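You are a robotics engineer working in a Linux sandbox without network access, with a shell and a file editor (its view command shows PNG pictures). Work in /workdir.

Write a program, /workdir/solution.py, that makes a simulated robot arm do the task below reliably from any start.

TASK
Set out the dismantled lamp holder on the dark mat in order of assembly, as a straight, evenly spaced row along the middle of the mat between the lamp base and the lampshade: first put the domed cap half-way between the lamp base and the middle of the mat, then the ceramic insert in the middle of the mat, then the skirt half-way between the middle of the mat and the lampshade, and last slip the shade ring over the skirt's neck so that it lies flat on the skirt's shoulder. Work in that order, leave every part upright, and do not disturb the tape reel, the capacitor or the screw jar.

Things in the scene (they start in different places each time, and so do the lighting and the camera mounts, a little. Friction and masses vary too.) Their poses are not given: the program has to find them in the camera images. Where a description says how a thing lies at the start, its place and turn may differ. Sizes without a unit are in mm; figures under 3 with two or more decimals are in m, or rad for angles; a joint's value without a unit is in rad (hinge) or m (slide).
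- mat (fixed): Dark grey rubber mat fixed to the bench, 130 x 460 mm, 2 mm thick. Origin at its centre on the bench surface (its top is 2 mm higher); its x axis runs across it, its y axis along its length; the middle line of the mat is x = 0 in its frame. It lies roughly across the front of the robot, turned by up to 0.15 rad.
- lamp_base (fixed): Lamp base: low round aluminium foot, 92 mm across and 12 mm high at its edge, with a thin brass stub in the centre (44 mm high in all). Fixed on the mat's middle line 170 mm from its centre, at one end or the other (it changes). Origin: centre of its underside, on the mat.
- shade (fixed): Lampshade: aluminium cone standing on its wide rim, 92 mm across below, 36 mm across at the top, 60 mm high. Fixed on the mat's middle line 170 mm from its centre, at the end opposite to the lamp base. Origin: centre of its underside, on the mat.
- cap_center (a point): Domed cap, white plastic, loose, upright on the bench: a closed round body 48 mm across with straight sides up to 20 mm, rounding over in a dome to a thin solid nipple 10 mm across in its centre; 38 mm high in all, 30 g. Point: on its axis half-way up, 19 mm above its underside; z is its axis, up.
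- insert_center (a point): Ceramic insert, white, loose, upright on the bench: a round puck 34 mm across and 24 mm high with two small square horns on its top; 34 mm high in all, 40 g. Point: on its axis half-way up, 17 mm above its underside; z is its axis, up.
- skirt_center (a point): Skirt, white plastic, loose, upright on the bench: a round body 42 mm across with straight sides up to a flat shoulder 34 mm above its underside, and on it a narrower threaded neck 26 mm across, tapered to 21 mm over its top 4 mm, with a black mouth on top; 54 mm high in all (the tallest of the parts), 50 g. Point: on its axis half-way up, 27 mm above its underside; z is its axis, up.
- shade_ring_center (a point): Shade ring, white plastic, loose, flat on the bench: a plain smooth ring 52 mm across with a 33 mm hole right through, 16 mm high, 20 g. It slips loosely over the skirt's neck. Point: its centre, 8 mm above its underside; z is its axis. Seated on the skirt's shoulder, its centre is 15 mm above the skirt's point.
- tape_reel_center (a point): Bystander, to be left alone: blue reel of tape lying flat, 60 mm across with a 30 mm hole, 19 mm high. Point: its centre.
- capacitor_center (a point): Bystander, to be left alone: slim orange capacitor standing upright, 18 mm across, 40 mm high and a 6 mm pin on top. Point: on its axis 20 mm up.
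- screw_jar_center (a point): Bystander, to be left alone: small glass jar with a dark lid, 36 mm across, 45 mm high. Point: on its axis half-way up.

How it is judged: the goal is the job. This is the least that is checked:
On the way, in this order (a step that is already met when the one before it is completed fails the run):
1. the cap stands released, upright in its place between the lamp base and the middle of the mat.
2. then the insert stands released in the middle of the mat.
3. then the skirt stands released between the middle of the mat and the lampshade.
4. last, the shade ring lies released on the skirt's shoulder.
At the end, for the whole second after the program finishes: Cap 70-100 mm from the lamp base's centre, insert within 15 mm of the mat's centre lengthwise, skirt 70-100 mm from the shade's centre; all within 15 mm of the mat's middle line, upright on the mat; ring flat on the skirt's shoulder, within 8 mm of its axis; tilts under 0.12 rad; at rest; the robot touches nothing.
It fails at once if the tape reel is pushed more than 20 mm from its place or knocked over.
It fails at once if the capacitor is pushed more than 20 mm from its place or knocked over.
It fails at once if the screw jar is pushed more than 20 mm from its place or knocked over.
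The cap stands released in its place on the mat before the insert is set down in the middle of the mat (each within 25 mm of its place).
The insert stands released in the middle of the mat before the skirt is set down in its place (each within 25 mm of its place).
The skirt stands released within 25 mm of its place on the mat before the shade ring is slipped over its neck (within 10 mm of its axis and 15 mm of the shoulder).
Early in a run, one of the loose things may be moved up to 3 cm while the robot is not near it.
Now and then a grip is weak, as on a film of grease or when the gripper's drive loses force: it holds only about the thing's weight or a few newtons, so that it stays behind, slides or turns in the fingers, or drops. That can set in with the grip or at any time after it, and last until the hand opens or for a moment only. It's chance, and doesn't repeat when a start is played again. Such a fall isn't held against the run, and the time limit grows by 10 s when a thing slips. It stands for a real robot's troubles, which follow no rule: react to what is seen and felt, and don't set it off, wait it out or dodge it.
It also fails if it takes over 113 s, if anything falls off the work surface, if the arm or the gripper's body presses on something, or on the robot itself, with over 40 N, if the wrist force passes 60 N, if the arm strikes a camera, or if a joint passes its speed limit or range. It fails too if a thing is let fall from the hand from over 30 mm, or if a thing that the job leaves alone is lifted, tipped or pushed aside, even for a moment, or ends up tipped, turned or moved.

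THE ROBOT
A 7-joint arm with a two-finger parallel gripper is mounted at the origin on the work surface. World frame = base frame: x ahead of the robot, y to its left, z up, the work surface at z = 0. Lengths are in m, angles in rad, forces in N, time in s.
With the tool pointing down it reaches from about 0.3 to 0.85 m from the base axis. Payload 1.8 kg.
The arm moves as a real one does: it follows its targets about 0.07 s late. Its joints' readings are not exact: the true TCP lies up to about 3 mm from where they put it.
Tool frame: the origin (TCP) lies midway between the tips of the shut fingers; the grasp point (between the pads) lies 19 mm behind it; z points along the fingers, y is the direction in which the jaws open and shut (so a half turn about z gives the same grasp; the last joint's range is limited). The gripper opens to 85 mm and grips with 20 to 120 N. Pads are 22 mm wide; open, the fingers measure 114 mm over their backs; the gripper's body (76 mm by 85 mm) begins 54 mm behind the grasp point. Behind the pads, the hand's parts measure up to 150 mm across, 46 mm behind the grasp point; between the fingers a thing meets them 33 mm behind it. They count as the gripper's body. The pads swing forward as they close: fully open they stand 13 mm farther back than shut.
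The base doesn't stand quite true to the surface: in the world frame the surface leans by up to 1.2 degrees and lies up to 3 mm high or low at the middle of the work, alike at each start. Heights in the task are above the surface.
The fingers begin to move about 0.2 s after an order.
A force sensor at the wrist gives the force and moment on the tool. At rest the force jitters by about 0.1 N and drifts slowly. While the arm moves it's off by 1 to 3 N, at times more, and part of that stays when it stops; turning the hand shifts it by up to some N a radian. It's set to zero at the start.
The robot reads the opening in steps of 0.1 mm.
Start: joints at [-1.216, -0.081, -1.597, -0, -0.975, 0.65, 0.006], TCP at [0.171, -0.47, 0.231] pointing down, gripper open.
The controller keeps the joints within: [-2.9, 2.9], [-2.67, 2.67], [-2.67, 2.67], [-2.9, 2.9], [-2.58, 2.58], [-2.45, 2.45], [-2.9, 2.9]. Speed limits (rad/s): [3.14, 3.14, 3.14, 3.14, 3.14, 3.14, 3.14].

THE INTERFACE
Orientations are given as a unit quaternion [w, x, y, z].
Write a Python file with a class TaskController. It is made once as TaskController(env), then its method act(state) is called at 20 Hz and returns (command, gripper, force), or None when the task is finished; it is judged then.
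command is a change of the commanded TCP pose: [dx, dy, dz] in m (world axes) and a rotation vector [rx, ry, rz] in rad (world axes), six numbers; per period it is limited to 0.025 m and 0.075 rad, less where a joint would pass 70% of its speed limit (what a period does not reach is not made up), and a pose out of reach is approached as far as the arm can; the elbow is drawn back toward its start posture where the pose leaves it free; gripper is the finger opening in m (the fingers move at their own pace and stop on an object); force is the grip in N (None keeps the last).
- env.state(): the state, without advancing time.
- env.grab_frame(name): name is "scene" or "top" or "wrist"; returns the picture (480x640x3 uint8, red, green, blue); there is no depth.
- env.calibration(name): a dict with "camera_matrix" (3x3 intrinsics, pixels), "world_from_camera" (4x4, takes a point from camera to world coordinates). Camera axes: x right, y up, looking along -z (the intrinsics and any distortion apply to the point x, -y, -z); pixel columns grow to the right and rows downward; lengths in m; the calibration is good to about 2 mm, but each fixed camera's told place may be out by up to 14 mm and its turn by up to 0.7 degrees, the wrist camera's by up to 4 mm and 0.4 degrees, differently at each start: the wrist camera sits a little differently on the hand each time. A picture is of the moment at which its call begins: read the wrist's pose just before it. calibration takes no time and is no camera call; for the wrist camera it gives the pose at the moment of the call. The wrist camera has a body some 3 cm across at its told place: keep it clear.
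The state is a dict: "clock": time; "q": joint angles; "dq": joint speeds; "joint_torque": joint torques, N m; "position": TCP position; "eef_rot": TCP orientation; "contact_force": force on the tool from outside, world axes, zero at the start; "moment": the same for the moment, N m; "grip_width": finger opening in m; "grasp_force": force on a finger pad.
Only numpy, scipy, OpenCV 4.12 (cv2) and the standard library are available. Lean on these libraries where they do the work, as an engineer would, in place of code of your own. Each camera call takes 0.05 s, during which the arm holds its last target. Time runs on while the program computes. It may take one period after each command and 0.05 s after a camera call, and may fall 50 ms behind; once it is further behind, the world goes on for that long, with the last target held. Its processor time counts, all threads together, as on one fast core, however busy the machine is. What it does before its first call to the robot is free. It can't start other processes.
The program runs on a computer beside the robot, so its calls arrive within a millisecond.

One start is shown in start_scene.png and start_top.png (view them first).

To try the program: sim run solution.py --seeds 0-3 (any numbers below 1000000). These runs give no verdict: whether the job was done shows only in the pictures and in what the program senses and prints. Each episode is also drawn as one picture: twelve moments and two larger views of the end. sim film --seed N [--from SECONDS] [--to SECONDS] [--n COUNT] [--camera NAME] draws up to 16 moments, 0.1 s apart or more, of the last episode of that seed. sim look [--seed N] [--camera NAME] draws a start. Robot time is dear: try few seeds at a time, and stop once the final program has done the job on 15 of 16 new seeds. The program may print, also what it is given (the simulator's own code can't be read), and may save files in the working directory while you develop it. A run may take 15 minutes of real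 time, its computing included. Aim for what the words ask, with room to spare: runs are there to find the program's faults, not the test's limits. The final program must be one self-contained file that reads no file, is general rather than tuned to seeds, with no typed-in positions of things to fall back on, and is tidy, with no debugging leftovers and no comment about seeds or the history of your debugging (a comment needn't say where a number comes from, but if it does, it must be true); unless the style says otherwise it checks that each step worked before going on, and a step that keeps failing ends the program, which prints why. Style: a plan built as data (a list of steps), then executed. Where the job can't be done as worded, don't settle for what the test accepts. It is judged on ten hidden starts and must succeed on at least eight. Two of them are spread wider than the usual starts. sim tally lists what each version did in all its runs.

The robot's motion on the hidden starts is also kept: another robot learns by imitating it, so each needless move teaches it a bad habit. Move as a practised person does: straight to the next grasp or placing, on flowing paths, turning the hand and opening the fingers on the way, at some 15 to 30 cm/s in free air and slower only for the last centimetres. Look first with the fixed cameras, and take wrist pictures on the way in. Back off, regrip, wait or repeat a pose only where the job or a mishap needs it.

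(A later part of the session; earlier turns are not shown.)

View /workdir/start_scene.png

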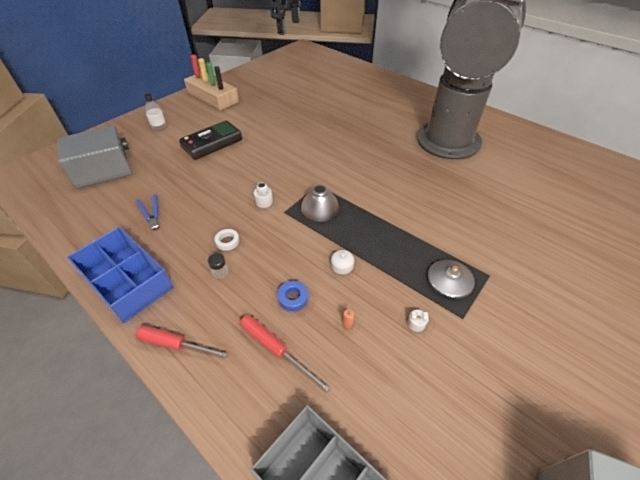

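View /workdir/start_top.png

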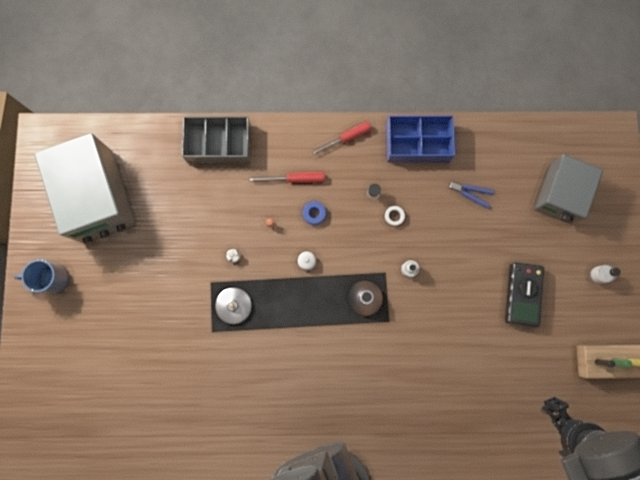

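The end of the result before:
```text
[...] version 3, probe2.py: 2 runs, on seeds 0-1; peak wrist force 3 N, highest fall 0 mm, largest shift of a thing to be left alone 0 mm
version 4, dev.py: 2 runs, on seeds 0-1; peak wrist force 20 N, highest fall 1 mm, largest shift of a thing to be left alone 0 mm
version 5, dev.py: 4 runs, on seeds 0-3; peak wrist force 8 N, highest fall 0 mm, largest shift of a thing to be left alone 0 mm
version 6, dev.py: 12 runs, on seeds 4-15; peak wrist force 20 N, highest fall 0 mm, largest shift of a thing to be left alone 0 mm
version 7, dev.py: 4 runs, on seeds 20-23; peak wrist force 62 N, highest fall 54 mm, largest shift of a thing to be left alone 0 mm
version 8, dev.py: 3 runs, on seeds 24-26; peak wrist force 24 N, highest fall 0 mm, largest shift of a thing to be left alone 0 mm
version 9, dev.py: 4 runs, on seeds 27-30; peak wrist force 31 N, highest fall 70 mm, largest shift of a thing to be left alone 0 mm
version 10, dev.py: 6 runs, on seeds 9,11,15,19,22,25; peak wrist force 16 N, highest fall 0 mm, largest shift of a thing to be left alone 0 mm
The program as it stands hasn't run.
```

```bash
cd /workdir && sed -n 348,445p solution.py
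```

```bash
cd /workdir && sed -n 720,1040p solution.py
```

```bash
cd /workdir && sed -n 1040,1400p solution.py; cat mkdev.py drop.py audit.py
```

```text

    travel = int(np.ceil(reach * scale / step))
    grid = np.dstack(np.meshgrid(*(np.arange(-h - travel, h + travel + 1) for h in half))) * step + centre
    strength, free = colour_strength(view.sample(grid), solid.colour), view.shows(grid)
    if not free.any():
        return 0.0, guess
    strength[~free] = np.median(strength[free][::7])
    template -= template.mean()
    contrast = cv2.matchTemplate(strength, template, cv2.TM_CCORR) / (template ** 2).sum()
    scores = cv2.matchTemplate(strength, template, cv2.TM_CCOEFF_NORMED) * np.clip(contrast / 50, 0, 1)
    _, score, _, best = cv2.minMaxLoc(scores)
    shift = view.on_level(centre + (np.array(best) - travel) * step, middle[2]) - middle
    return score, Pose(guess.p + shift, guess.R)


def pad_edges(opening):
    """The edges of both pads that the wrist camera sees against the bench, in the tool frame."""
    tip, x = -pad_setback(opening), PAD_HALF_WIDTH
    return [edge for side in (-1, 1) for y in [side * opening / 2] for edge in (
        [(-x, y, tip - 6 * MM), (-x, y, tip - 28 * MM), (-1, 0, 0)],
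        [(-x / 2, y, tip), (x / 2, y, tip), (0, 0, 1)])]


def mat_edges():
    x, y = MAT_HALF
    return ([[(s * x, a * y, 0), (s * x, (a + 0.46) * y, 0), (s, 0, 0)]
             for s in (-1, 1) for a in (-0.98, -0.48, 0.02, 0.52)]
            + [[(-0.9 * x, s * y, 0), (0.9 * x, s * y, 0), (0, s, 0)] for s in (-1, 1)])


# ---------------------------------------------------------------- what is where

WORK_AREA = np.array([[0.25, -0.6], [0.9, 0.6]])
FIXED_CAMERA_ERROR = spread(0.02, 0.02, 0.008, 0.006, 0.006, 0.03)


class Failure(Exception):
    """The job cannot go on."""


class Mishap(Exception):
    """The current step has to start again, after a fresh look for the named parts."""

    def __init__(self, message, *look_for):
        super().__init__(message)
        self.look_for = look_for


def plan_view(view, z, cell):
    """The work area at height z as a picture (rows along x), and each cell's world point."""
    xs, ys = (np.arange(lo, hi, cell) for lo, hi in WORK_AREA.T)
    points = np.dstack([*np.meshgrid(xs, ys, indexing="ij"), np.full((len(xs), len(ys)), z)])
    return view.sample(view.project(points)), points


def fit_mat(view, prior, information, doubt):
    """Fit the mat's edges, which lie up to `doubt` metres from where the prior puts them."""
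    def model(pose):
        return straight_edges(view, pose, mat_edges(), 14)

    reach = doubt * view.K[0, 0] / view.camera.p[2]
    start = prior
    if reach > 10:
        start = fit_outline(view, "grey", model, prior, information, (reach, reach / 3)).pose
    return fit_outline(view, "black", model, prior, information, (min(reach, 10), 4, 3), start, view.blur)


def find_mat(view):
    """The pose of the mat's top in a view from above, its y axis pointing at the lamp base."""
    cell, half = 6 * MM, np.array([24, 44])
    picture, points = plan_view(view, MAT_THICKNESS, cell)
    grey = cv2.copyMakeBorder(colour_strength(picture, "grey"), half[0], half[0], 0, 0, cv2.BORDER_REPLICATE)
    offsets = np.dstack(np.meshgrid(*(np.arange(-h, h + 1) * cell for h in half), indexing="ij"))
    candidates = []
    for angle in np.linspace(-0.36, 0.36, 19):
        template = (np.abs(offsets @ turn("z", angle)[:2, :2]) < MAT_HALF).all(axis=2)
        scores = cv2.matchTemplate(grey, template.astype(np.float32), cv2.TM_CCOEFF_NORMED)
        _, score, _, (col, row) = cv2.minMaxLoc(scores)
        candidates.append((score, Pose(points[row, col + half[1]], turn("z", angle))))
    fit = fit_mat(view, max(candidates, key=lambda c: c[0])[1], FIXED_CAMERA_ERROR, 12 * MM)
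    if fit.support < 0.5:
        raise Failure("the mat is not to be seen")
    # The flat foot mirrors the lights; the shade's cone mirrors the bench and has a dark mouth.
    disc = rings([(r * MM, 10 * MM) for r in (8, 16, 24, 32)])[None]
    shine = [colour_strength(view.sample(view.project(fit.pose.apply(disc + [0, y, 0]))), "white").mean()
             for y in (LAMP_END, -LAMP_END)]
    return Pose(fit.pose.p, fit.pose.R @ turn("z", 0 if shine[0] > shine[1] else np.pi))


def search(view, solid):
    """The best few matches of an upright thing in the whole work area, the best first."""
    tile = 0.2
    xs, ys = (np.arange(lo + tile / 2, hi, tile) for lo, hi in WORK_AREA.T)
    found = [match(view, solid, Pose(np.array([x, y, 0.0])), tile / 2) for x in xs for y in ys]
    found.sort(key=lambda m: -m[0])
    return sorted((match(view, solid, pose, 6 * MM) for _, pose in found[:4]), key=lambda m: -m[0])
```

```text
    rise = cylinders[:, 3] - hands[:, 2:3]
    backs = opening / 2 + FINGER_THICKNESS
    dx = np.abs(across) - np.interp(rise, [0.03, 0.045, 0.065, 0.07], [PAD_HALF_WIDTH, 0.02, 0.02, 0.04])
    dy = np.abs(along) - np.interp(rise, [0.03, 0.065], [backs, backs + 0.02])
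    return np.hypot(np.maximum(dx, 0), np.maximum(dy, 0)) - cylinders[:, 2], -rise


def hand_gap(world, hand, opening, without):
    """The gap that a hand, leaning or not, leaves to other things; negative if the arm cannot take that pose."""
    y = opening / 2 / MM
    balls = np.array([(0, 0, -140, 50), (0, 0, -200, 50), (81, -12, -143, 28)]     # body, wrist, camera
                     + [(i * 20, j * 22, -92, 30) for i in (-1, 1) for j in (-1, 1)]
                     + [(0, j * (y + out), z, r) for j in (-1, 1)
                        for out, z, r in ((4, -10, 11), (5, -30, 12), (12, -60, 22))]) * MM
    tool = tool_pose(hand)
    reach = np.linalg.norm(tool.apply([0, 0, -0.35])[:2])
    if not 0.3 < reach < 0.8 or abs(np.arctan2(hand[1], hand[0]) - hand[3]) > WRIST_RANGE - abs(hand[4]) / 2:
        return -1.0
    centres = tool.apply(balls[:, :3])[:, None]
    cylinders = np.vstack([world.obstacles(without), world.clutter_near(hand, 0.25)])
    gaps = np.hypot(np.maximum(apart(centres, cylinders) - cylinders[:, 2], 0),
                    np.maximum(centres[..., 2] - cylinders[:, 3], 0))
    return (gaps - balls[:, 3:]).min()


def free_spot(world, part, hand, pitches):
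    """A nearby point of the bench and a yaw with room for a part, and for the hand at each pitch."""
    xs, ys = np.arange(0.3, 0.7, 0.03), np.arange(-0.39, 0.4, 0.03)
    points = np.array([(x, y, 0) for x in xs for y in ys])
    cylinders = np.vstack([world.obstacles([part]), world.clutter_near(hand, 1.0)])
    roomy = (apart(points[:, None], cylinders) - cylinders[:, 2]).min(axis=1) > 0.07
    off_mat = (np.abs(world.mat.inverse().apply(points)[:, :2]) > MAT_HALF + 0.04).any(axis=1)
    options = sorted(itertools.product(points[roomy & off_mat], YAWS[::4]),
                     key=lambda o: apart(o[0], hand) + 0.1 * abs(o[1] - hand[3]))
    for point, yaw in options:
        if all(hand_gap(world, np.r_[point + 8 * MM * UP, yaw, pitch], 0.07, [part]) > 0.02 for pitch in pitches):
            return world.resting(point).p, yaw
    raise Failure(f"there is no room to set the {part} down")


def arch(start, goal, leave, cruise, enter, blend, bend=0.0):
    """Hand poses along a path: straight up to `leave`, across at `cruise`, straight down from `enter`.

    The corners are rounded over `blend` metres, and the crossing bows sideways by `bend`.
    """
    a, b = np.r_[start[:2], max(cruise, start[2])], np.r_[goal[:2], cruise]
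    leave, enter = np.clip(leave, start[2], a[2]), np.clip(enter, goal[2], cruise)
    distance = apart(a, b) + 1e-6
    control = np.r_[(a + b)[:2] / 2 + 2 * bend * np.array([a[1] - b[1], b[0] - a[0]]) / distance, a[2]]
    corner = min(blend / distance, 0.5)
    t = np.linspace(0, 1, 16)
    u = np.r_[corner * t ** 2, np.linspace(corner, 1 - corner, 26)[1:-1], 1 - corner * (1 - t) ** 2][:, None]
    points = (1 - u) ** 2 * a + 2 * u * (1 - u) * control + u ** 2 * b
    points[:16, 2] -= (a[2] - leave) * (1 - t) ** 2
    points[-16:, 2] -= (cruise - enter) * t ** 2
    covered = np.r_[0, np.cumsum(np.linalg.norm(np.diff(points, axis=0), axis=1) + 1e-9)]
    angles = start[3:] + smoothstep(covered / covered[-1])[:, None] * (goal[3:] - start[3:])
    return np.vstack([start, np.hstack([points, angles]), goal])


def path_length(path):
    return np.linalg.norm(np.diff(path[:, :3], axis=0), axis=1).sum()


class Trajectory:
    """A path timed within the speed and acceleration limits.

    slow_ends are (length, speed) pairs: limits that hold over the path's last stretches.
    """

    def __init__(self, path, slow_ends=()):
        weights = np.r_[1, 1, 1, FREE_SPEED / TURN_SPEEDS]
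        covered = np.r_[0, np.cumsum(np.linalg.norm(np.diff(path * weights, axis=0), axis=1) + 1e-9)]
        s, ds = np.linspace(0, covered[-1], int(covered[-1] / MM) + 5, retstep=True)
        points = np.column_stack([np.interp(s, covered, column) for column in path.T])
        heading = uniform_filter1d(np.gradient(points, ds, axis=0), 15, axis=0)
        curvature = np.linalg.norm(np.gradient(heading[:, :3], ds, axis=0), axis=1)
        pace = np.maximum(np.linalg.norm(heading[:, :3] / [FREE_SPEED, FREE_SPEED, LIFT_SPEED], axis=1),
                          np.linalg.norm(heading[:, 3:] / TURN_SPEEDS, axis=1))
        squared = np.minimum(1 / np.maximum(pace, 1e-3) ** 2, 1.4 * ACCELERATION / (curvature + 1e-6))
        for length, speed in slow_ends:
            squared[s > s[-1] - length] = speed ** 2
        squared[[0, -1]] = 0
        speeds = np.sqrt((squared + 2 * ACCELERATION * np.abs(s[:, None] - s)).min(axis=1))
        times = np.r_[0, np.cumsum(2 * ds / (speeds[1:] + speeds[:-1]))]
        self.times = np.arange(0, times[-1] + SWAY_PERIOD + 0.01, 0.01)
        sampled = np.column_stack([np.interp(self.times - SWAY_PERIOD / 2, times, column) for column in points.T])
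        self.points = uniform_filter1d(sampled, round(SWAY_PERIOD / 0.01), axis=0, mode="nearest")
        self.duration = self.times[-1]

    def at(self, time):
        return np.array([np.interp(time, self.times, column) for column in self.points.T])


def crowding(world, point, yaws, opening, without):
    """A cost for each yaw of the open fingers at a point, and the gap they leave to other things."""
    hands = np.column_stack([np.tile(point, (len(yaws), 1)), yaws])
    gaps = []
    for cylinders in (world.obstacles(without), world.clutter_near(point, 0.09)):
        side, up = finger_gaps(hands, opening, cylinders)
        gaps.append(np.where(up > 6 * MM, 1.0, side).min(axis=1, initial=1.0))
    cost = sum(weight * (np.maximum(18 * MM - gap, 0) / (7 * MM)) ** 2 for weight, gap in zip((1, 0.5), gaps))
    beyond = np.abs(np.arctan2(point[1], point[0]) - yaws) > WRIST_RANGE
    return cost + 1e3 * beyond, np.minimum(*gaps)


def carry_path(world, part, start, goal, hang, enter):
    """The easiest arch that keeps the fingers and a part hanging `hang` below them clear of everything."""
    radius = SHAPES[part].radius
    cylinders = np.vstack([world.obstacles([part]),
                           world.clutter_near((start + goal) / 2, apart(start, goal) / 2 + 0.12)])
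    lowest = max(start[2] + 10 * MM, world.mat.p[2] + hang + 28 * MM, enter + 14 * MM)
    highest = max(lowest, cylinders[:, 3].max() + hang + 18 * MM)
    options = []
    for cruise, bend, (blend, straight) in itertools.product(
            np.linspace(lowest, highest, 5), np.array([0, -0.12, 0.12, -0.24, 0.24]) * apart(start, goal),
            ((0.07, 0.0), (0.04, 0.4), (0.02, 0.75))):
        leave = start[2] + 5 * MM
        path = arch(start, goal, leave + straight * (cruise - leave), cruise,
                    enter + straight * (cruise - enter), blend, bend)
        options.append((path_length(path) + cruise + 0.03 * straight, path))
    options.sort(key=lambda option: option[0])
    for _, path in options:
        away = np.minimum(apart(path, start), apart(path, goal))[:, None]
        side, up = finger_gaps(path, 2 * radius, cylinders)
        side = np.minimum(side, apart(path[:, None], cylinders) - cylinders[:, 2] - radius)
        # Far from its ends the path allows for a thing having been moved since it was last seen.
        clear = (side > np.minimum(0.6 * away, 38 * MM)) | (up - hang > np.minimum(away, 14 * MM))
        if (clear | (away < 2 * MM)).all():
            return path
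    return arch(start, goal, highest - 12 * MM, highest, highest - 12 * MM, 0.03)


# ---------------------------------------------------------------- the robot

PERIOD = 0.05
START = np.array([0.171, -0.47, 0.231])     # the arm's first target, from which the commands add up
GRIP_FORCE = 25.0
WEAK_GRIP = 5.0
TOUCH_FORCE = 3.5


class Robot:
    """Turns wanted hand poses into commands, and takes pictures."""

    def __init__(self, env):
        self.env = env
        self.state = env.state()
        self.hand = np.r_[START, np.arctan2(self.tool.R[1, 0], self.tool.R[0, 0]), 0]
        self.recent = deque([self.hand] * 5, maxlen=5)
        self.sent = tool_pose(self.hand)
        self.opening = 0.085
        self.motion = np.zeros(6)
        self.resting_force = self.state["contact_force"][2]
        self.camera_error = np.zeros(3)
        self.camera_error = self.calibrate_wrist_camera()

    @property
    def tool(self):
        return Pose(np.array(self.state["position"]),
                    Rotation.from_quat(self.state["eef_rot"], scalar_first=True).as_matrix())

    @property
    def clock(self):
        return self.state["clock"]

    @property
    def width(self):
        return self.state["grip_width"]

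    @property
    def squeeze(self):
        return self.state["grasp_force"]

    def sense(self, state):
        tool, clock = self.tool, self.clock
        self.state = state
        self.motion = tool.twist_to(self.tool) / max(self.clock - clock, PERIOD)
        self.resting_force += np.clip(0.25 * self.push, -0.6, 0.2)

    @property
    def push(self):
        """Upward force on the hand beyond the sensor's slowly changing error."""
        return self.state["contact_force"][2] - self.resting_force

    def command(self, hand):
        """The command that takes the arm's target to a hand pose."""
        self.hand = hand.copy()
        self.recent.append(self.hand)
        shift, spin = np.split(self.sent.twist_to(tool_pose(hand)), 2)
        twist = np.r_[shift / max(1, np.linalg.norm(shift) / 0.024), spin / max(1, np.linalg.norm(spin) / 0.073)]
        self.sent = self.sent.nudged(twist)
        return twist

    def make_up_lost_motion(self):
        """While moving slowly in the free, allow for any part of a command that the controller dropped."""
        moved = np.linalg.norm(self.recent[0] - self.recent[-1])
        if moved < 15 * MM:
            error = tool_pose(self.recent[-2]).twist_to(self.tool)
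            play = np.r_[np.array([0.5, 0.5, 1.5]) * MM + 0.15 * moved, [0.01] * 3]
            self.sent = self.sent.nudged(0.2 * (error - np.clip(error, -play, play)))

    def wait(self, seconds, until=lambda: False):
        end = self.clock + seconds
        while self.clock < end - 1e-6 and not until():
            yield self.command(self.hand)

    def wrist_view(self, lag=0.0, picture=True):
        """The wrist camera's view `lag` seconds ago; without a picture it only tells what is in sight."""
        self.state = self.env.state()
        calibration = self.env.calibration("wrist")
        view = View(self.env.grab_frame("wrist") if picture else np.empty((480, 640, 0)), calibration)
        mount = self.tool.inverse() @ view.camera
        mount.p -= self.camera_error
        view.tool, view.motion = self.tool.nudged(-lag * self.motion), self.motion
        view.camera = view.tool @ mount
        below = view.tool.p * [1, 1, 0]
        view.blur = np.linalg.norm(view.project(below + 2 * lag * self.motion[:3]) - view.project(below))
        view.hide_fingers(view.tool, self.width)
        return view

    def fixed_view(self, name):
        return View(self.env.grab_frame(name), self.env.calibration(name))

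    def calibrate_wrist_camera(self):
        """The error of the wrist camera's told place, in the tool frame, from where it sees the pads."""
        view = self.wrist_view()
        view.free[:] = 1
        fit = fit_outline(view, "black", lambda pose: straight_edges(view, pose, pad_edges(self.width), 15),
                          view.tool, spread(0.005, 0.005, 0.005, 1e-5, 1e-5, 1e-5), (22, 10, 4, 3))
        return (fit.pose.p - view.tool.p) @ view.tool.R if fit.support > 0.7 else np.zeros(3)


class Motion:
    """Follows a trajectory whose goal may be corrected on the way; it ends in a descent from `enter`."""

    def __init__(self, robot, path, enter=np.inf, slow_ends=()):
        self.robot = robot
        self.trajectory = Trajectory(path, slow_ends)
        points = self.trajectory.points
        self.start, self.goal = points[0], points[-1].copy()
        self.descent_time = self.trajectory.times[np.flatnonzero(points[:, 2] > enter - 1e-4).max(initial=0)]
        self.time, self.rate = 0.0, 1.0
        self.filtered = np.zeros((2, 5))
        self.last_look = -np.inf

    @property
    def left(self):
        return self.trajectory.duration - self.time

    @property
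    def to_descent(self):
        return self.descent_time - self.time

    @property
    def travelled(self):
        return apart(self.robot.hand, self.start)

    def advance(self, periods=1.0, hold=False):
        """The next command. The descent waits for a correction to be made, and for as long as it is held."""
        under_way = self.travelled > 20 * MM or self.to_descent < 0.4
        correction = (self.goal - self.trajectory.points[-1]) * under_way
        self.filtered[0] += 0.35 * (correction - self.filtered[0])
        self.filtered[1] += 0.35 * (self.filtered[0] - self.filtered[1])
        amiss = np.linalg.norm((correction - self.filtered[1]) * [1, 1, 0, 0.05, 0.05])
        room = max(self.to_descent, 0)
        wait = hold or amiss > 3 * MM + 0.05 * room
        self.rate = min(1.0, self.rate + 0.2, room / 0.3 if wait else 1.0)
        self.time += PERIOD * periods * self.rate
        return self.robot.command(self.trajectory.at(self.time) + self.filtered[1])

    def may_look(self):
        return self.robot.clock - self.last_look > 0.3

    def look(self, lag, hold=False):
        """Take a wrist picture in passing; the steps around it make up for most of the period it takes."""
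        yield self.advance(1.3, hold)
        view = self.robot.wrist_view(lag)
        self.last_look = self.robot.clock
        self.time += 0.3 * PERIOD * self.rate
        return view

    def brake(self):
        """Come to a stop, and go no lower than the hand is now."""
        floor = self.robot.tool.p[2]
        for periods in (0.7, 0.45, 0.2):
            self.time += PERIOD * periods * self.rate
            hand = self.trajectory.at(self.time) + self.filtered[1]
            hand[2] = max(hand[2], floor)
            yield self.robot.command(hand)


# ---------------------------------------------------------------- the job

YAWS = np.radians(np.arange(-200, 201, 5))
SLACK = 20 * MM         # the fingers open this much wider than a part
SQUEEZE = 8 * MM        # fingers that lose a part stop this far short of its width
OVERTRAVEL = 4 * MM     # a part is lowered this far past where it should touch, unless it does
CREEP_SPEED = 0.016
# Speed limits (length, speed) for the last stretches of a descent.
REACHING = (10 * MM, 0.06)
LANDING = ((16 * MM, 0.05), (OVERTRAVEL + MM, CREEP_SPEED))
THREADING = ((30 * MM, 0.04), (OVERTRAVEL + MM, CREEP_SPEED))


class TaskController:
    def __init__(self, env):
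        self.env = env
        self.robot = self.world = None
        self.unchecked = None       # the part that has been set down but not yet seen there
        self.script = self.run()

    def act(self, state):
        if self.robot:
            self.robot.sense(state)
        command = next(self.script, None)
        return None if command is None else (command, self.robot.opening, GRIP_FORCE)

    def run(self):
        try:
            self.robot = Robot(self.env)
```

```text
            self.robot = Robot(self.env)
            self.world = World(self.robot.fixed_view("top"), self.robot.fixed_view("scene"))
            yield from self.work_through_plan()
            print("done: the row is laid out and the ring is seated")
        except Failure as failure:
            print(f"stopped: {failure}")

    def work_through_plan(self):
        """Always work on the first step whose result is not in place; end with a check of the whole row."""
        tries = Counter()
        while True:
            step = self.next_step()
            tries[step] += 1
            if tries[step] > ATTEMPTS:
                raise Failure(f"the {step.part if step else 'row'} is not in place after {ATTEMPTS} attempts")
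            try:
                if step:
                    yield from self.execute(step)
                else:
                    yield from self.withdraw()
                    if not self.next_step():
                        return
            except Mishap as mishap:
                print(f"{self.robot.clock:.1f} s: {mishap}")
                self.unchecked = None
                for part in mishap.look_for:
                    yield from self.find(part)
                    if part == "ring" and 10 * MM < self.world.distance("ring", "skirt") < 0.1:
                        yield from self.find("skirt")

    def next_step(self):
        return next((step for step in PLAN if not self.world.done(step)), None)

    def execute(self, step):
        if self.world.poses[step.part].tilt > 1:
            yield from self.stand_up(step.part)
            return
        motion = yield from self.approach(step)
        grip = yield from self.close_on(step.part, motion)
        if self.next_step() is not step:
            yield from self.let_go(step.part)
            raise Mishap("a part of the row has been moved")
        self.world.lift(step.part)
        yield from self.place(step, grip)

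    def observe(self, view, held=None):
        """Update the world from a wrist picture; gives the names of the things that were found."""
        self.world.see_mat(view)
        return self.world.see_things(view, self.world.poses.keys() - {held})

    def shows_mat_end(self):
        return not self.world.mat_pinned and self.world.mat_end_shows(self.robot.wrist_view(picture=False))

    def unconfirmed(self, found):
        """A mishap if the part that was set down last is not among the things just found."""
        part, self.unchecked = self.unchecked, None
        if part and part not in found:
            return Mishap(f"the {part} is not seen where it was set down", part)
        return None

    # ---- picking

    def choose_grasp(self, step):
        """Hand pose and opening for a part: clear of its neighbours, with little turning before and after."""
        world, part = self.world, step.part
        width, height = GRASPS[part]
        point = world.poses[part].apply(UP * height)
        cost, gaps = crowding(world, point, YAWS, width + SLACK, [part])
        later, _ = crowding(world, world.target(step).apply(UP * height), YAWS, width + SLACK,
                            [part, step.onto])
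        total = cost + np.abs(YAWS - self.robot.hand[3]) + (later + np.abs(YAWS[:, None] - YAWS)).min(axis=1)
        best = np.argmin(total)
        return np.r_[point, YAWS[best], 0], width + SLACK - np.clip(2 * (7 * MM - gaps[best]), 0, 10 * MM)

    def height_around(self, point):
        """The top of the tallest thing that the open fingers could meet near a point."""
        cylinders = self.world.obstacles()
        near = apart(cylinders, point) - cylinders[:, 2] < 0.1
        return cylinders[near, 3].max(initial=CLUTTER_HEIGHT)

    def approach(self, step):
        """Go to a part, looking on the way. Gives the motion, with only the way down around the part left."""
        robot, world, part = self.robot, self.world, step.part
        goal, opening = self.choose_grasp(step)
        if not self.unchecked and apart(robot.hand, goal) < 5 * MM and abs(goal[3] - robot.hand[3]) < 0.1:
            robot.opening = opening
            return Motion(robot, np.array([robot.hand, goal]), slow_ends=[REACHING])
        leave, enter = self.height_around(robot.hand), self.height_around(goal) + 6 * MM
        nearby = apart(robot.hand, goal) < 0.06
        cruise = max(enter, leave) + 10 * MM if nearby else max(LOOK_HEIGHT, enter + 40 * MM)
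        motion = Motion(robot, arch(robot.hand, goal, leave, cruise, enter, 0.08), enter,
                        [(cruise - goal[2] + 0.04, LOOK_SPEED), REACHING])
        sighted, misses = False, 0
        while not sighted:
            last_chance = motion.to_descent < 0.15
            if robot.tool.p[2] > leave or last_chance:
                robot.opening = opening
                due = last_chance or (apart(robot.tool.p, goal) < 0.06
                                      and world.in_sight(robot.wrist_view(picture=False), part, 0.95))
                if motion.may_look() and (due or self.unchecked or self.shows_mat_end()):
                    found = self.observe((yield from motion.look(world.picture_lag, hold=True)))
                    sighted = due and part in found
                    misses += due and not sighted
                    mishap = self.unconfirmed(found)
                    if misses > 2:
                        mishap = Mishap(f"the {part} is not where it was expected", part)
                    if mishap or self.next_step() is not step:
                        yield from motion.brake()
                        raise mishap or Mishap("a part of the row is out of its place")
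                    motion.goal[:3] = goal[:3] = world.poses[part].apply(UP * GRASPS[part][1])
            if not sighted:
                yield motion.advance(hold=True)
        if crowding(world, goal[:3], goal[3:4], opening, [part])[1][0] < 8 * MM:
            motion.goal, robot.opening = self.choose_grasp(step)
        while motion.to_descent > 0:
            yield motion.advance()
        return motion

    def close_on(self, part, motion):
        """Finish the way down around a part and grip it. Gives the part's pose in the tool frame."""
        robot, world = self.robot, self.world
        width, opening = GRASPS[part][0], robot.opening
        while motion.left > 0:
            robot.make_up_lost_motion()
            if robot.push > 2 * TOUCH_FORCE:
                robot.hand[2], robot.opening = robot.tool.p[2], opening
                yield from self.rise(0.08)
                raise Mishap(f"the fingers met something on the way down to the {part}", part)
            if motion.left < 0.15:
                robot.opening = width - SQUEEZE
            yield motion.advance()
        robot.opening = width - SQUEEZE
        world.see_from_afar(world.aligned(robot.fixed_view("scene"), "scene"), world.poses.keys() - {part})
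        yield from robot.wait(0.8, lambda: robot.squeeze > WEAK_GRIP)
        if abs(robot.width - width) > 4.5 * MM or robot.squeeze < WEAK_GRIP:
            yield from self.let_go(part, opening)
            raise Mishap(f"the fingers have no proper hold of the {part}", part)
        grip = robot.tool.inverse() @ world.poses[part]
        grip.p[1] = 0
        return grip

    # ---- placing

    def see_grip(self, view, part, grip):
        """The held part's pose in the tool frame: as believed, unless the picture shows it has shifted."""
        axes, held = np.kron(np.eye(2), view.tool.R), view.tool @ grip
        information = axes @ spread(0.003, 0.001, 0.0015, 0.01, 0.04, 1e-4) @ axes.T
        starts = [held.nudged(np.r_[-slide * MM * UP, angle * view.tool.R[:, 1]])
                  for slide, angle in ((0, 0), (5, 0), (10, 0), (16, 0), (5, 0.35), (5, -0.35))]
        fit = best_fit(view, SHAPES[part], starts, information, (14, 6, 4, 3))
        shifted = np.linalg.norm(held.twist_to(fit.pose) * [1, 1, 1, 0.03, 0.03, 0]) > 5 * MM
        return view.tool.inverse() @ fit.pose if fit.support > 0.65 and (shifted or part == "ring") else grip

    def hand_for(self, step, grip, yaw):
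        """The hand pose that puts the held part on its place, and a little beyond.

        A part that leans in the fingers rights itself on the mat, but one that goes over a neck must be level.
        """
        lean = np.arctan2(grip.R[0, 2], -grip.R[2, 2])
        hand = np.r_[0, 0, 0, yaw, -np.clip(lean, -0.5, 0.5) if step.onto and abs(lean) > 0.15 else 0]
        hand[:3] = self.world.target(step).p - tool_pose(hand).R @ grip.p - OVERTRAVEL * UP
        return hand

    def place(self, step, grip):
        """Carry the held part to its place, watching the grip, lower it until it touches, and let go."""
        robot, world, part = self.robot, self.world, step.part
        width, height = GRASPS[part]
        cost, _ = crowding(world, world.target(step).apply(UP * height), YAWS, width + SLACK,
                           [part, step.onto])
        yaw = YAWS[np.argmin(cost + np.abs(YAWS - robot.hand[3]))]
        goal = self.hand_for(step, grip, yaw)
        slow_ends = THREADING if step.onto else LANDING
        enter = goal[2] + slow_ends[0][0] + 2 * MM
        motion = Motion(robot, carry_path(world, part, robot.hand, goal, grip.p[2], enter), enter, slow_ends)
        seen_at = np.inf
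        while motion.to_descent > 0:
            to_go = apart(robot.hand, motion.goal)
            due = to_go < 0.1 < seen_at and motion.travelled > 25 * MM
            if motion.may_look() and (due or (motion.to_descent > 0.5 and self.shows_mat_end())):
                view = yield from motion.look(world.picture_lag)
                grip, seen_at = self.see_grip(view, part, grip), to_go
                view.hide((view.tool @ grip).apply(1.1 * SHAPES[part].surface))
                self.observe(view, held=part)
                motion.goal = self.hand_for(step, grip, yaw)
            yield motion.advance()
            yield from self.watch_grip(part, motion)
            if robot.squeeze < WEAK_GRIP and motion.travelled < 6 * MM:
                yield from motion.brake()
                yield from self.put_back(part, motion.start)
                raise Mishap(f"the grip on the {part} is too weak", part)
            if robot.push > 3 * TOUCH_FORCE and robot.hand[2] > motion.start[2] + 15 * MM:
                yield from motion.brake()
                yield from self.set_aside(part, grip, 0, 0)
                raise Mishap(f"the {part} met something on its way", part)
        yield from self.land(part, motion, world.target(step).p[2] + height - OVERTRAVEL)
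        if step.onto and (robot.tool @ grip).p[2] > world.target(step).p[2] + 12 * MM:
            yield from self.set_aside(part, grip, 0, 0)
            raise Mishap(f"the {part} does not slip over the {step.onto}", step.onto, part)
        yield from self.let_go(part)
        target = world.target(step)
        world.poses[part] = Pose(np.r_[(robot.tool @ grip).p[:2], target.p[2]], target.R)
        self.unchecked = part

    def watch_grip(self, part, motion):
        """Stop and raise if the fingers have lost the part."""
        robot, width = self.robot, GRASPS[part][0]
        if robot.width < width - SQUEEZE + 2.5 * MM and robot.squeeze < WEAK_GRIP:
            self.world.poses[part] = self.world.resting(robot.tool.p)
            robot.opening = width + SLACK
            yield from motion.brake()
            yield from self.let_go(part)
            raise Mishap(f"the {part} has slipped out of the fingers", part)

    def land(self, part, motion, lowest):
        """Finish a descent, creeping on until the part touches or the TCP is down at `lowest`."""
        robot = self.robot
        while robot.push < TOUCH_FORCE and (motion.left > 0 or robot.tool.p[2] > lowest + 1.5 * MM):
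            if motion.left < 0.15:
                motion.goal[2] -= CREEP_SPEED * PERIOD
            robot.make_up_lost_motion()
            yield motion.advance()
            yield from self.watch_grip(part, motion)
        robot.hand[2] = max(robot.hand[2], robot.tool.p[2] + 0.2 * MM)

    def put_back(self, part, hand):
        """Lower a part that has only just been lifted, and let go of it."""
        motion = Motion(self.robot, np.array([self.robot.hand, hand]), slow_ends=[(20 * MM, 0.04)])
        yield from self.land(part, motion, hand[2] - MM)
        yield from self.let_go(part)

    def let_go(self, part, opening=None):
        """Open the fingers, and wait until they are off the part."""
        robot, width = self.robot, GRASPS[part][0]
        robot.opening = opening or width + SLACK
        yield from robot.wait(1.0, lambda: robot.width > width + 5 * MM)

    # ---- after a mishap

    def detour(self, goal, slow_ends):
        """A motion that stays well above everything between two vertical stretches."""
        return Motion(self.robot, arch(self.robot.hand, goal, 0.11, SEARCH_HEIGHT, 0.11, 0.06), 0.11, slow_ends)

    def set_aside(self, part, grip, pitch, next_pitch):
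        """Set the held part down, the hand at `pitch`, where there is room to take it again at `next_pitch`."""
        robot, world = self.robot, self.world
        point, yaw = free_spot(world, part, robot.hand, (pitch, next_pitch))
        goal = np.r_[point, yaw, pitch]
        goal[2] += point[2] - (tool_pose(goal) @ grip).apply(SHAPES[part].surface)[:, 2].min() - OVERTRAVEL
        motion = self.detour(goal, LANDING)
        while motion.left > 1.2:
            yield motion.advance()
            yield from self.watch_grip(part, motion)
        yield from self.land(part, motion, goal[2])
        world.poses[part] = robot.tool @ grip
        yield from self.let_go(part)
        yield from self.rise(0.08)

    def stand_up(self, part):
        """Take a fallen part with the hand leaning, and swing the hand over to stand the part up.

        Where there is no room to lean, the part is first moved, lying, to where there is.
        """
        robot, world, pose = self.robot, self.world, self.world.poses[part]
        heading = np.arctan2(pose.R[1, 2], pose.R[0, 2])
        options = []
        for half_turns, lean, slack in itertools.product(range(-2, 3), (np.pi / 4, 0), (SLACK, SLACK / 2)):
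            side, opening = (-1) ** half_turns, GRASPS[part][0] + slack
            hand = np.r_[pose.apply(UP * SIDE_GRASPS[part]), heading + half_turns * np.pi, side * lean]
            hand[:3] += 7 * MM * tool_pose(hand).R[:, 2]
            if hand_gap(world, hand, opening, [part]) > (6 * MM if lean else 0):
                options.append((abs(hand[3] - robot.hand[3]) - 10 * lean - 100 * slack, hand, opening, side))
        if not options:
            raise Failure(f"the {part} has fallen over where the fingers cannot get at it")
        _, hand, robot.opening, side = min(options, key=lambda option: option[0])
        grip = yield from self.close_on(part, self.detour(hand, [(25 * MM, 0.05)]))
        pitches = (-side * np.pi / 4, 0) if hand[4] else (0, side * np.pi / 4)
        yield from self.set_aside(part, grip, *pitches)
        yield from self.find(part)

    def follow(self, path):
        motion = Motion(self.robot, path)
        while motion.left > 0:
            yield motion.advance()

    def rise(self, height):
        hand = self.robot.hand
        if hand[2] < height:
            yield from self.follow(np.array([hand, np.r_[hand[:2], height, hand[3:]]]))

    def hover_over(self, point):
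        hand = self.robot.hand
        azimuth = np.arctan2(point[1], point[0])
        goal = np.r_[point[:2], SEARCH_HEIGHT, np.clip(hand[3], azimuth - 2, azimuth + 2), 0]
        yield from self.follow(arch(hand, goal, self.height_around(hand), SEARCH_HEIGHT, SEARCH_HEIGHT, 0.08))

    def find(self, part):
        """Look for a part: from where the hand is, from above its last place, then with the top camera."""
        robot, world = self.robot, self.world
        if abs(robot.hand[4]) < 0.1 and (yield from self.spot(part, 0.05)):
            return
        for attempt in range(3):
            if attempt:
                side = -np.sign(world.poses[part].p[1]) or 1.0
                yield from self.hover_over(np.array([0.25, 0.35 * side]))
                world.spot_from_afar(world.aligned(robot.fixed_view("top"), "top"), part)
            yield from self.hover_over(world.poses[part].p)
            if (yield from self.spot(part, 0.13)):
                return
        raise Failure(f"the {part} is not found standing or lying on the bench")

    def spot(self, part, reach):
        """Whether the wrist camera shows a part at rest; one that lies on its side may still be rolling."""
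        for _ in range(5):
            before = self.world.poses[part]
            yield from self.robot.wait(0.15)
            if not self.world.spot(self.robot.wrist_view(), part, reach):
                return False
            if self.world.poses[part].tilt < 1 or apart(self.world.poses[part].p, before.p) < 2 * MM:
                return True
        return False

    def withdraw(self):
        """Lift the hand clear and check the finished row."""
        robot, world = self.robot, self.world
        yield from self.rise(0.11)
        bare = [step.part for step in PLAN if not step.onto and all(step.part != s.onto for s in PLAN)]
        found = world.see_from_afar(world.aligned(robot.fixed_view("scene"), "scene"), bare)
        found |= self.observe(robot.wrist_view())
        if mishap := self.unconfirmed(found):
            raise mishap
        if missing := [part for part in bare if part not in found]:
            raise Mishap("a part of the row is not seen in its place", *missing)
# builds dev.py = solution.py + logging wrapper
import sys
s=open('solution.py').read()
s+='''

import pickle, time, os, traceback
np.set_printoptions(precision=1, suppress=True, linewidth=170)
class Spy:
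    def __init__(s, env): s.env=env; s.frames=[]
    def state(s): return s.env.state()
    def calibration(s,n): return s.env.calibration(n)
    def grab_frame(s,n):
        st=s.env.state(); c=s.env.calibration(n); im=s.env.grab_frame(n); s.frames.append((n,st,c,im)); return im
_Base=TaskController
class TaskController(_Base):
    def __init__(s, env):
        s.spy=Spy(env); s.log=[]; s.notes=[]; super().__init__(s.spy)
    def note(s,*a): s.notes.append(f"{s.robot.clock:5.2f} "+" ".join(map(str,a)))
    def observe(s, view, *a, **k):
        old={n:p.p.copy() for n,p in s.world.poses.items()}
        f=super().observe(view,*a,**k); w=s.world
        s.note('see z%.0f'%(view.tool.p[2]*1e3),'mat',w.mat.p*1e3,np.degrees(Rotation.from_matrix(w.mat.R).as_euler('xyz')),w.mat_pinned,*[f"{n}{(w.poses[n].p-old[n])*1e3}" for n in sorted(f)])
        return f
    def close_on(s,part,motion):
        w=s.world; old={n:p.p.copy() for n,p in w.poses.items()}
        g=yield from super().close_on(part,motion)
        gap=crowding(w,s.robot.hand[:3],s.robot.hand[3:4],GRASPS[part][0]+SLACK,[part])[1][0]
        s.note('closed',part,'gap %.0f'%(gap*1e3),g.p*1e3,*[f"AFAR {n}{(p.p-old[n])*1e3}" for n,p in w.poses.items() if apart(p.p,old[n])>1e-3])
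        return g
    def see_grip(s, view, part, grip):
        g=super().see_grip(view,part,grip)
        s.note('grip',part,grip.p*1e3,'->',g and (g.p*1e3, 'tilt %.2f'%(np.pi-g.tilt)),'sup %.2f'%s.last_fit.support if hasattr(s,'last_fit') else '')
        return g
    def let_go(s,*o):
        s.note('let go at',s.robot.tool.p*1e3,'push %.1f w %.1f'%(s.robot.push,s.robot.width*1e3)); yield from super().let_go(*o)
    def act(s, st):
        t=time.process_time()
        try: r=super().act(st)
        except Exception: print(traceback.format_exc()); r=None
        if s.robot: s.log.append((st,s.robot.hand.copy(),s.robot.opening,s.robot.push,time.process_time()-t,np.zeros(3)))
        if r is None:
            w=s.world
            if w: print('END',*[f"{n}{(w.mat.inverse()@w.poses[n]).p*1e3}" for n in ("cap","insert","skirt","ring")])
            f=f'data/r{time.time_ns()}_{os.getpid()}.pkl'; pickle.dump((s.log,s.spy.frames,s.notes),open(f,'wb')); print('FILE',f)
        return r
'''
if len(sys.argv)>1: s+=open(sys.argv[1]).read()
open('dev.py','w').write(s)

_Dev=TaskController
class TaskController(_Dev):
    """opens the fingers once per part in mid-carry, as a stand-in for a failing grip"""
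    def __init__(s,env):
        super().__init__(env); s.dropped=set(); s.force=0; s.rng=np.random.default_rng(); s.fake=False
        s.when={p:s.rng.uniform(0.15,0.95) for p in PARTS}
    def watch_grip(s,part,motion):
        d=apart(motion.start,motion.goal)
        if part not in s.dropped and d>0.03 and motion.travelled>s.when[part]*d:
            s.dropped.add(part); s.force=2; s.fake=True; print('DROP',part,'t%.1f'%s.robot.clock,s.robot.tool.p*1e3)
        if s.fake and s.robot.state['grasp_force']==0:
            s.fake+=1
            if s.fake>3: s.robot.state=dict(s.robot.state,grip_width=0.02); s.fake=False
        yield from super().watch_grip(part,motion)
    def find(s,part):
        yield from super().find(part); p=s.world.poses[part]; print('  found',part,'t%.1f'%s.robot.clock,p.p*1e3,'tilt %.2f'%p.tilt, p.R[:,2]*10)
    def act(s,st):
        r=super().act(st)
        if r and s.force: s.force-=1; return r[0],0.085,r[2]
        return r
# independent audit from recorded frames: bystander shifts (first vs last scene picture), clearances from the arm's measured path
import pickle,sys,re
from solution import *
np.set_printoptions(precision=0,suppress=True)
for a in sys.argv[1:]:
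    log,fr,notes=pickle.load(open(f'data/run{a}.pkl','rb'))
    w=World(View(fr[1][3],fr[1][2]),View(fr[2][3],fr[2][2]))
    sc=[f for f in fr if f[0]=='scene']; v0,v1=(w.aligned(View(f[3],f[2]),'scene') for f in (sc[0],sc[-1])); s=''
    for n in BYSTANDERS:
        p=w.poses[n]; m0,m1=(match(v,SHAPES[n],p,0.035) for v in (v0,v1)); s+=f' {n[:4]} {apart(m0[1].p,m1[1].p)*1e3:.0f}({m1[0]:.2f})'
    T=np.array([l[0]['clock'] for l in log]); P=np.array([l[0]['position'] for l in log])
    print(a,s,'| gaps',[n.split()[4] for n in notes if 'closed' in n],'pics',sum(f[0]=='wrist' for f in fr),'path %.2f'%np.linalg.norm(np.diff(P,axis=0),axis=1).sum(),re.findall(r'AFAR \w+\[.*?\]',' '.join(notes)),
      [m for n in notes if 'True' in n for m in re.findall(r'\w+\[.*?\]',n) if np.linalg.norm(np.array(m[m.index('[')+1:-1].split(),float))>8])
```

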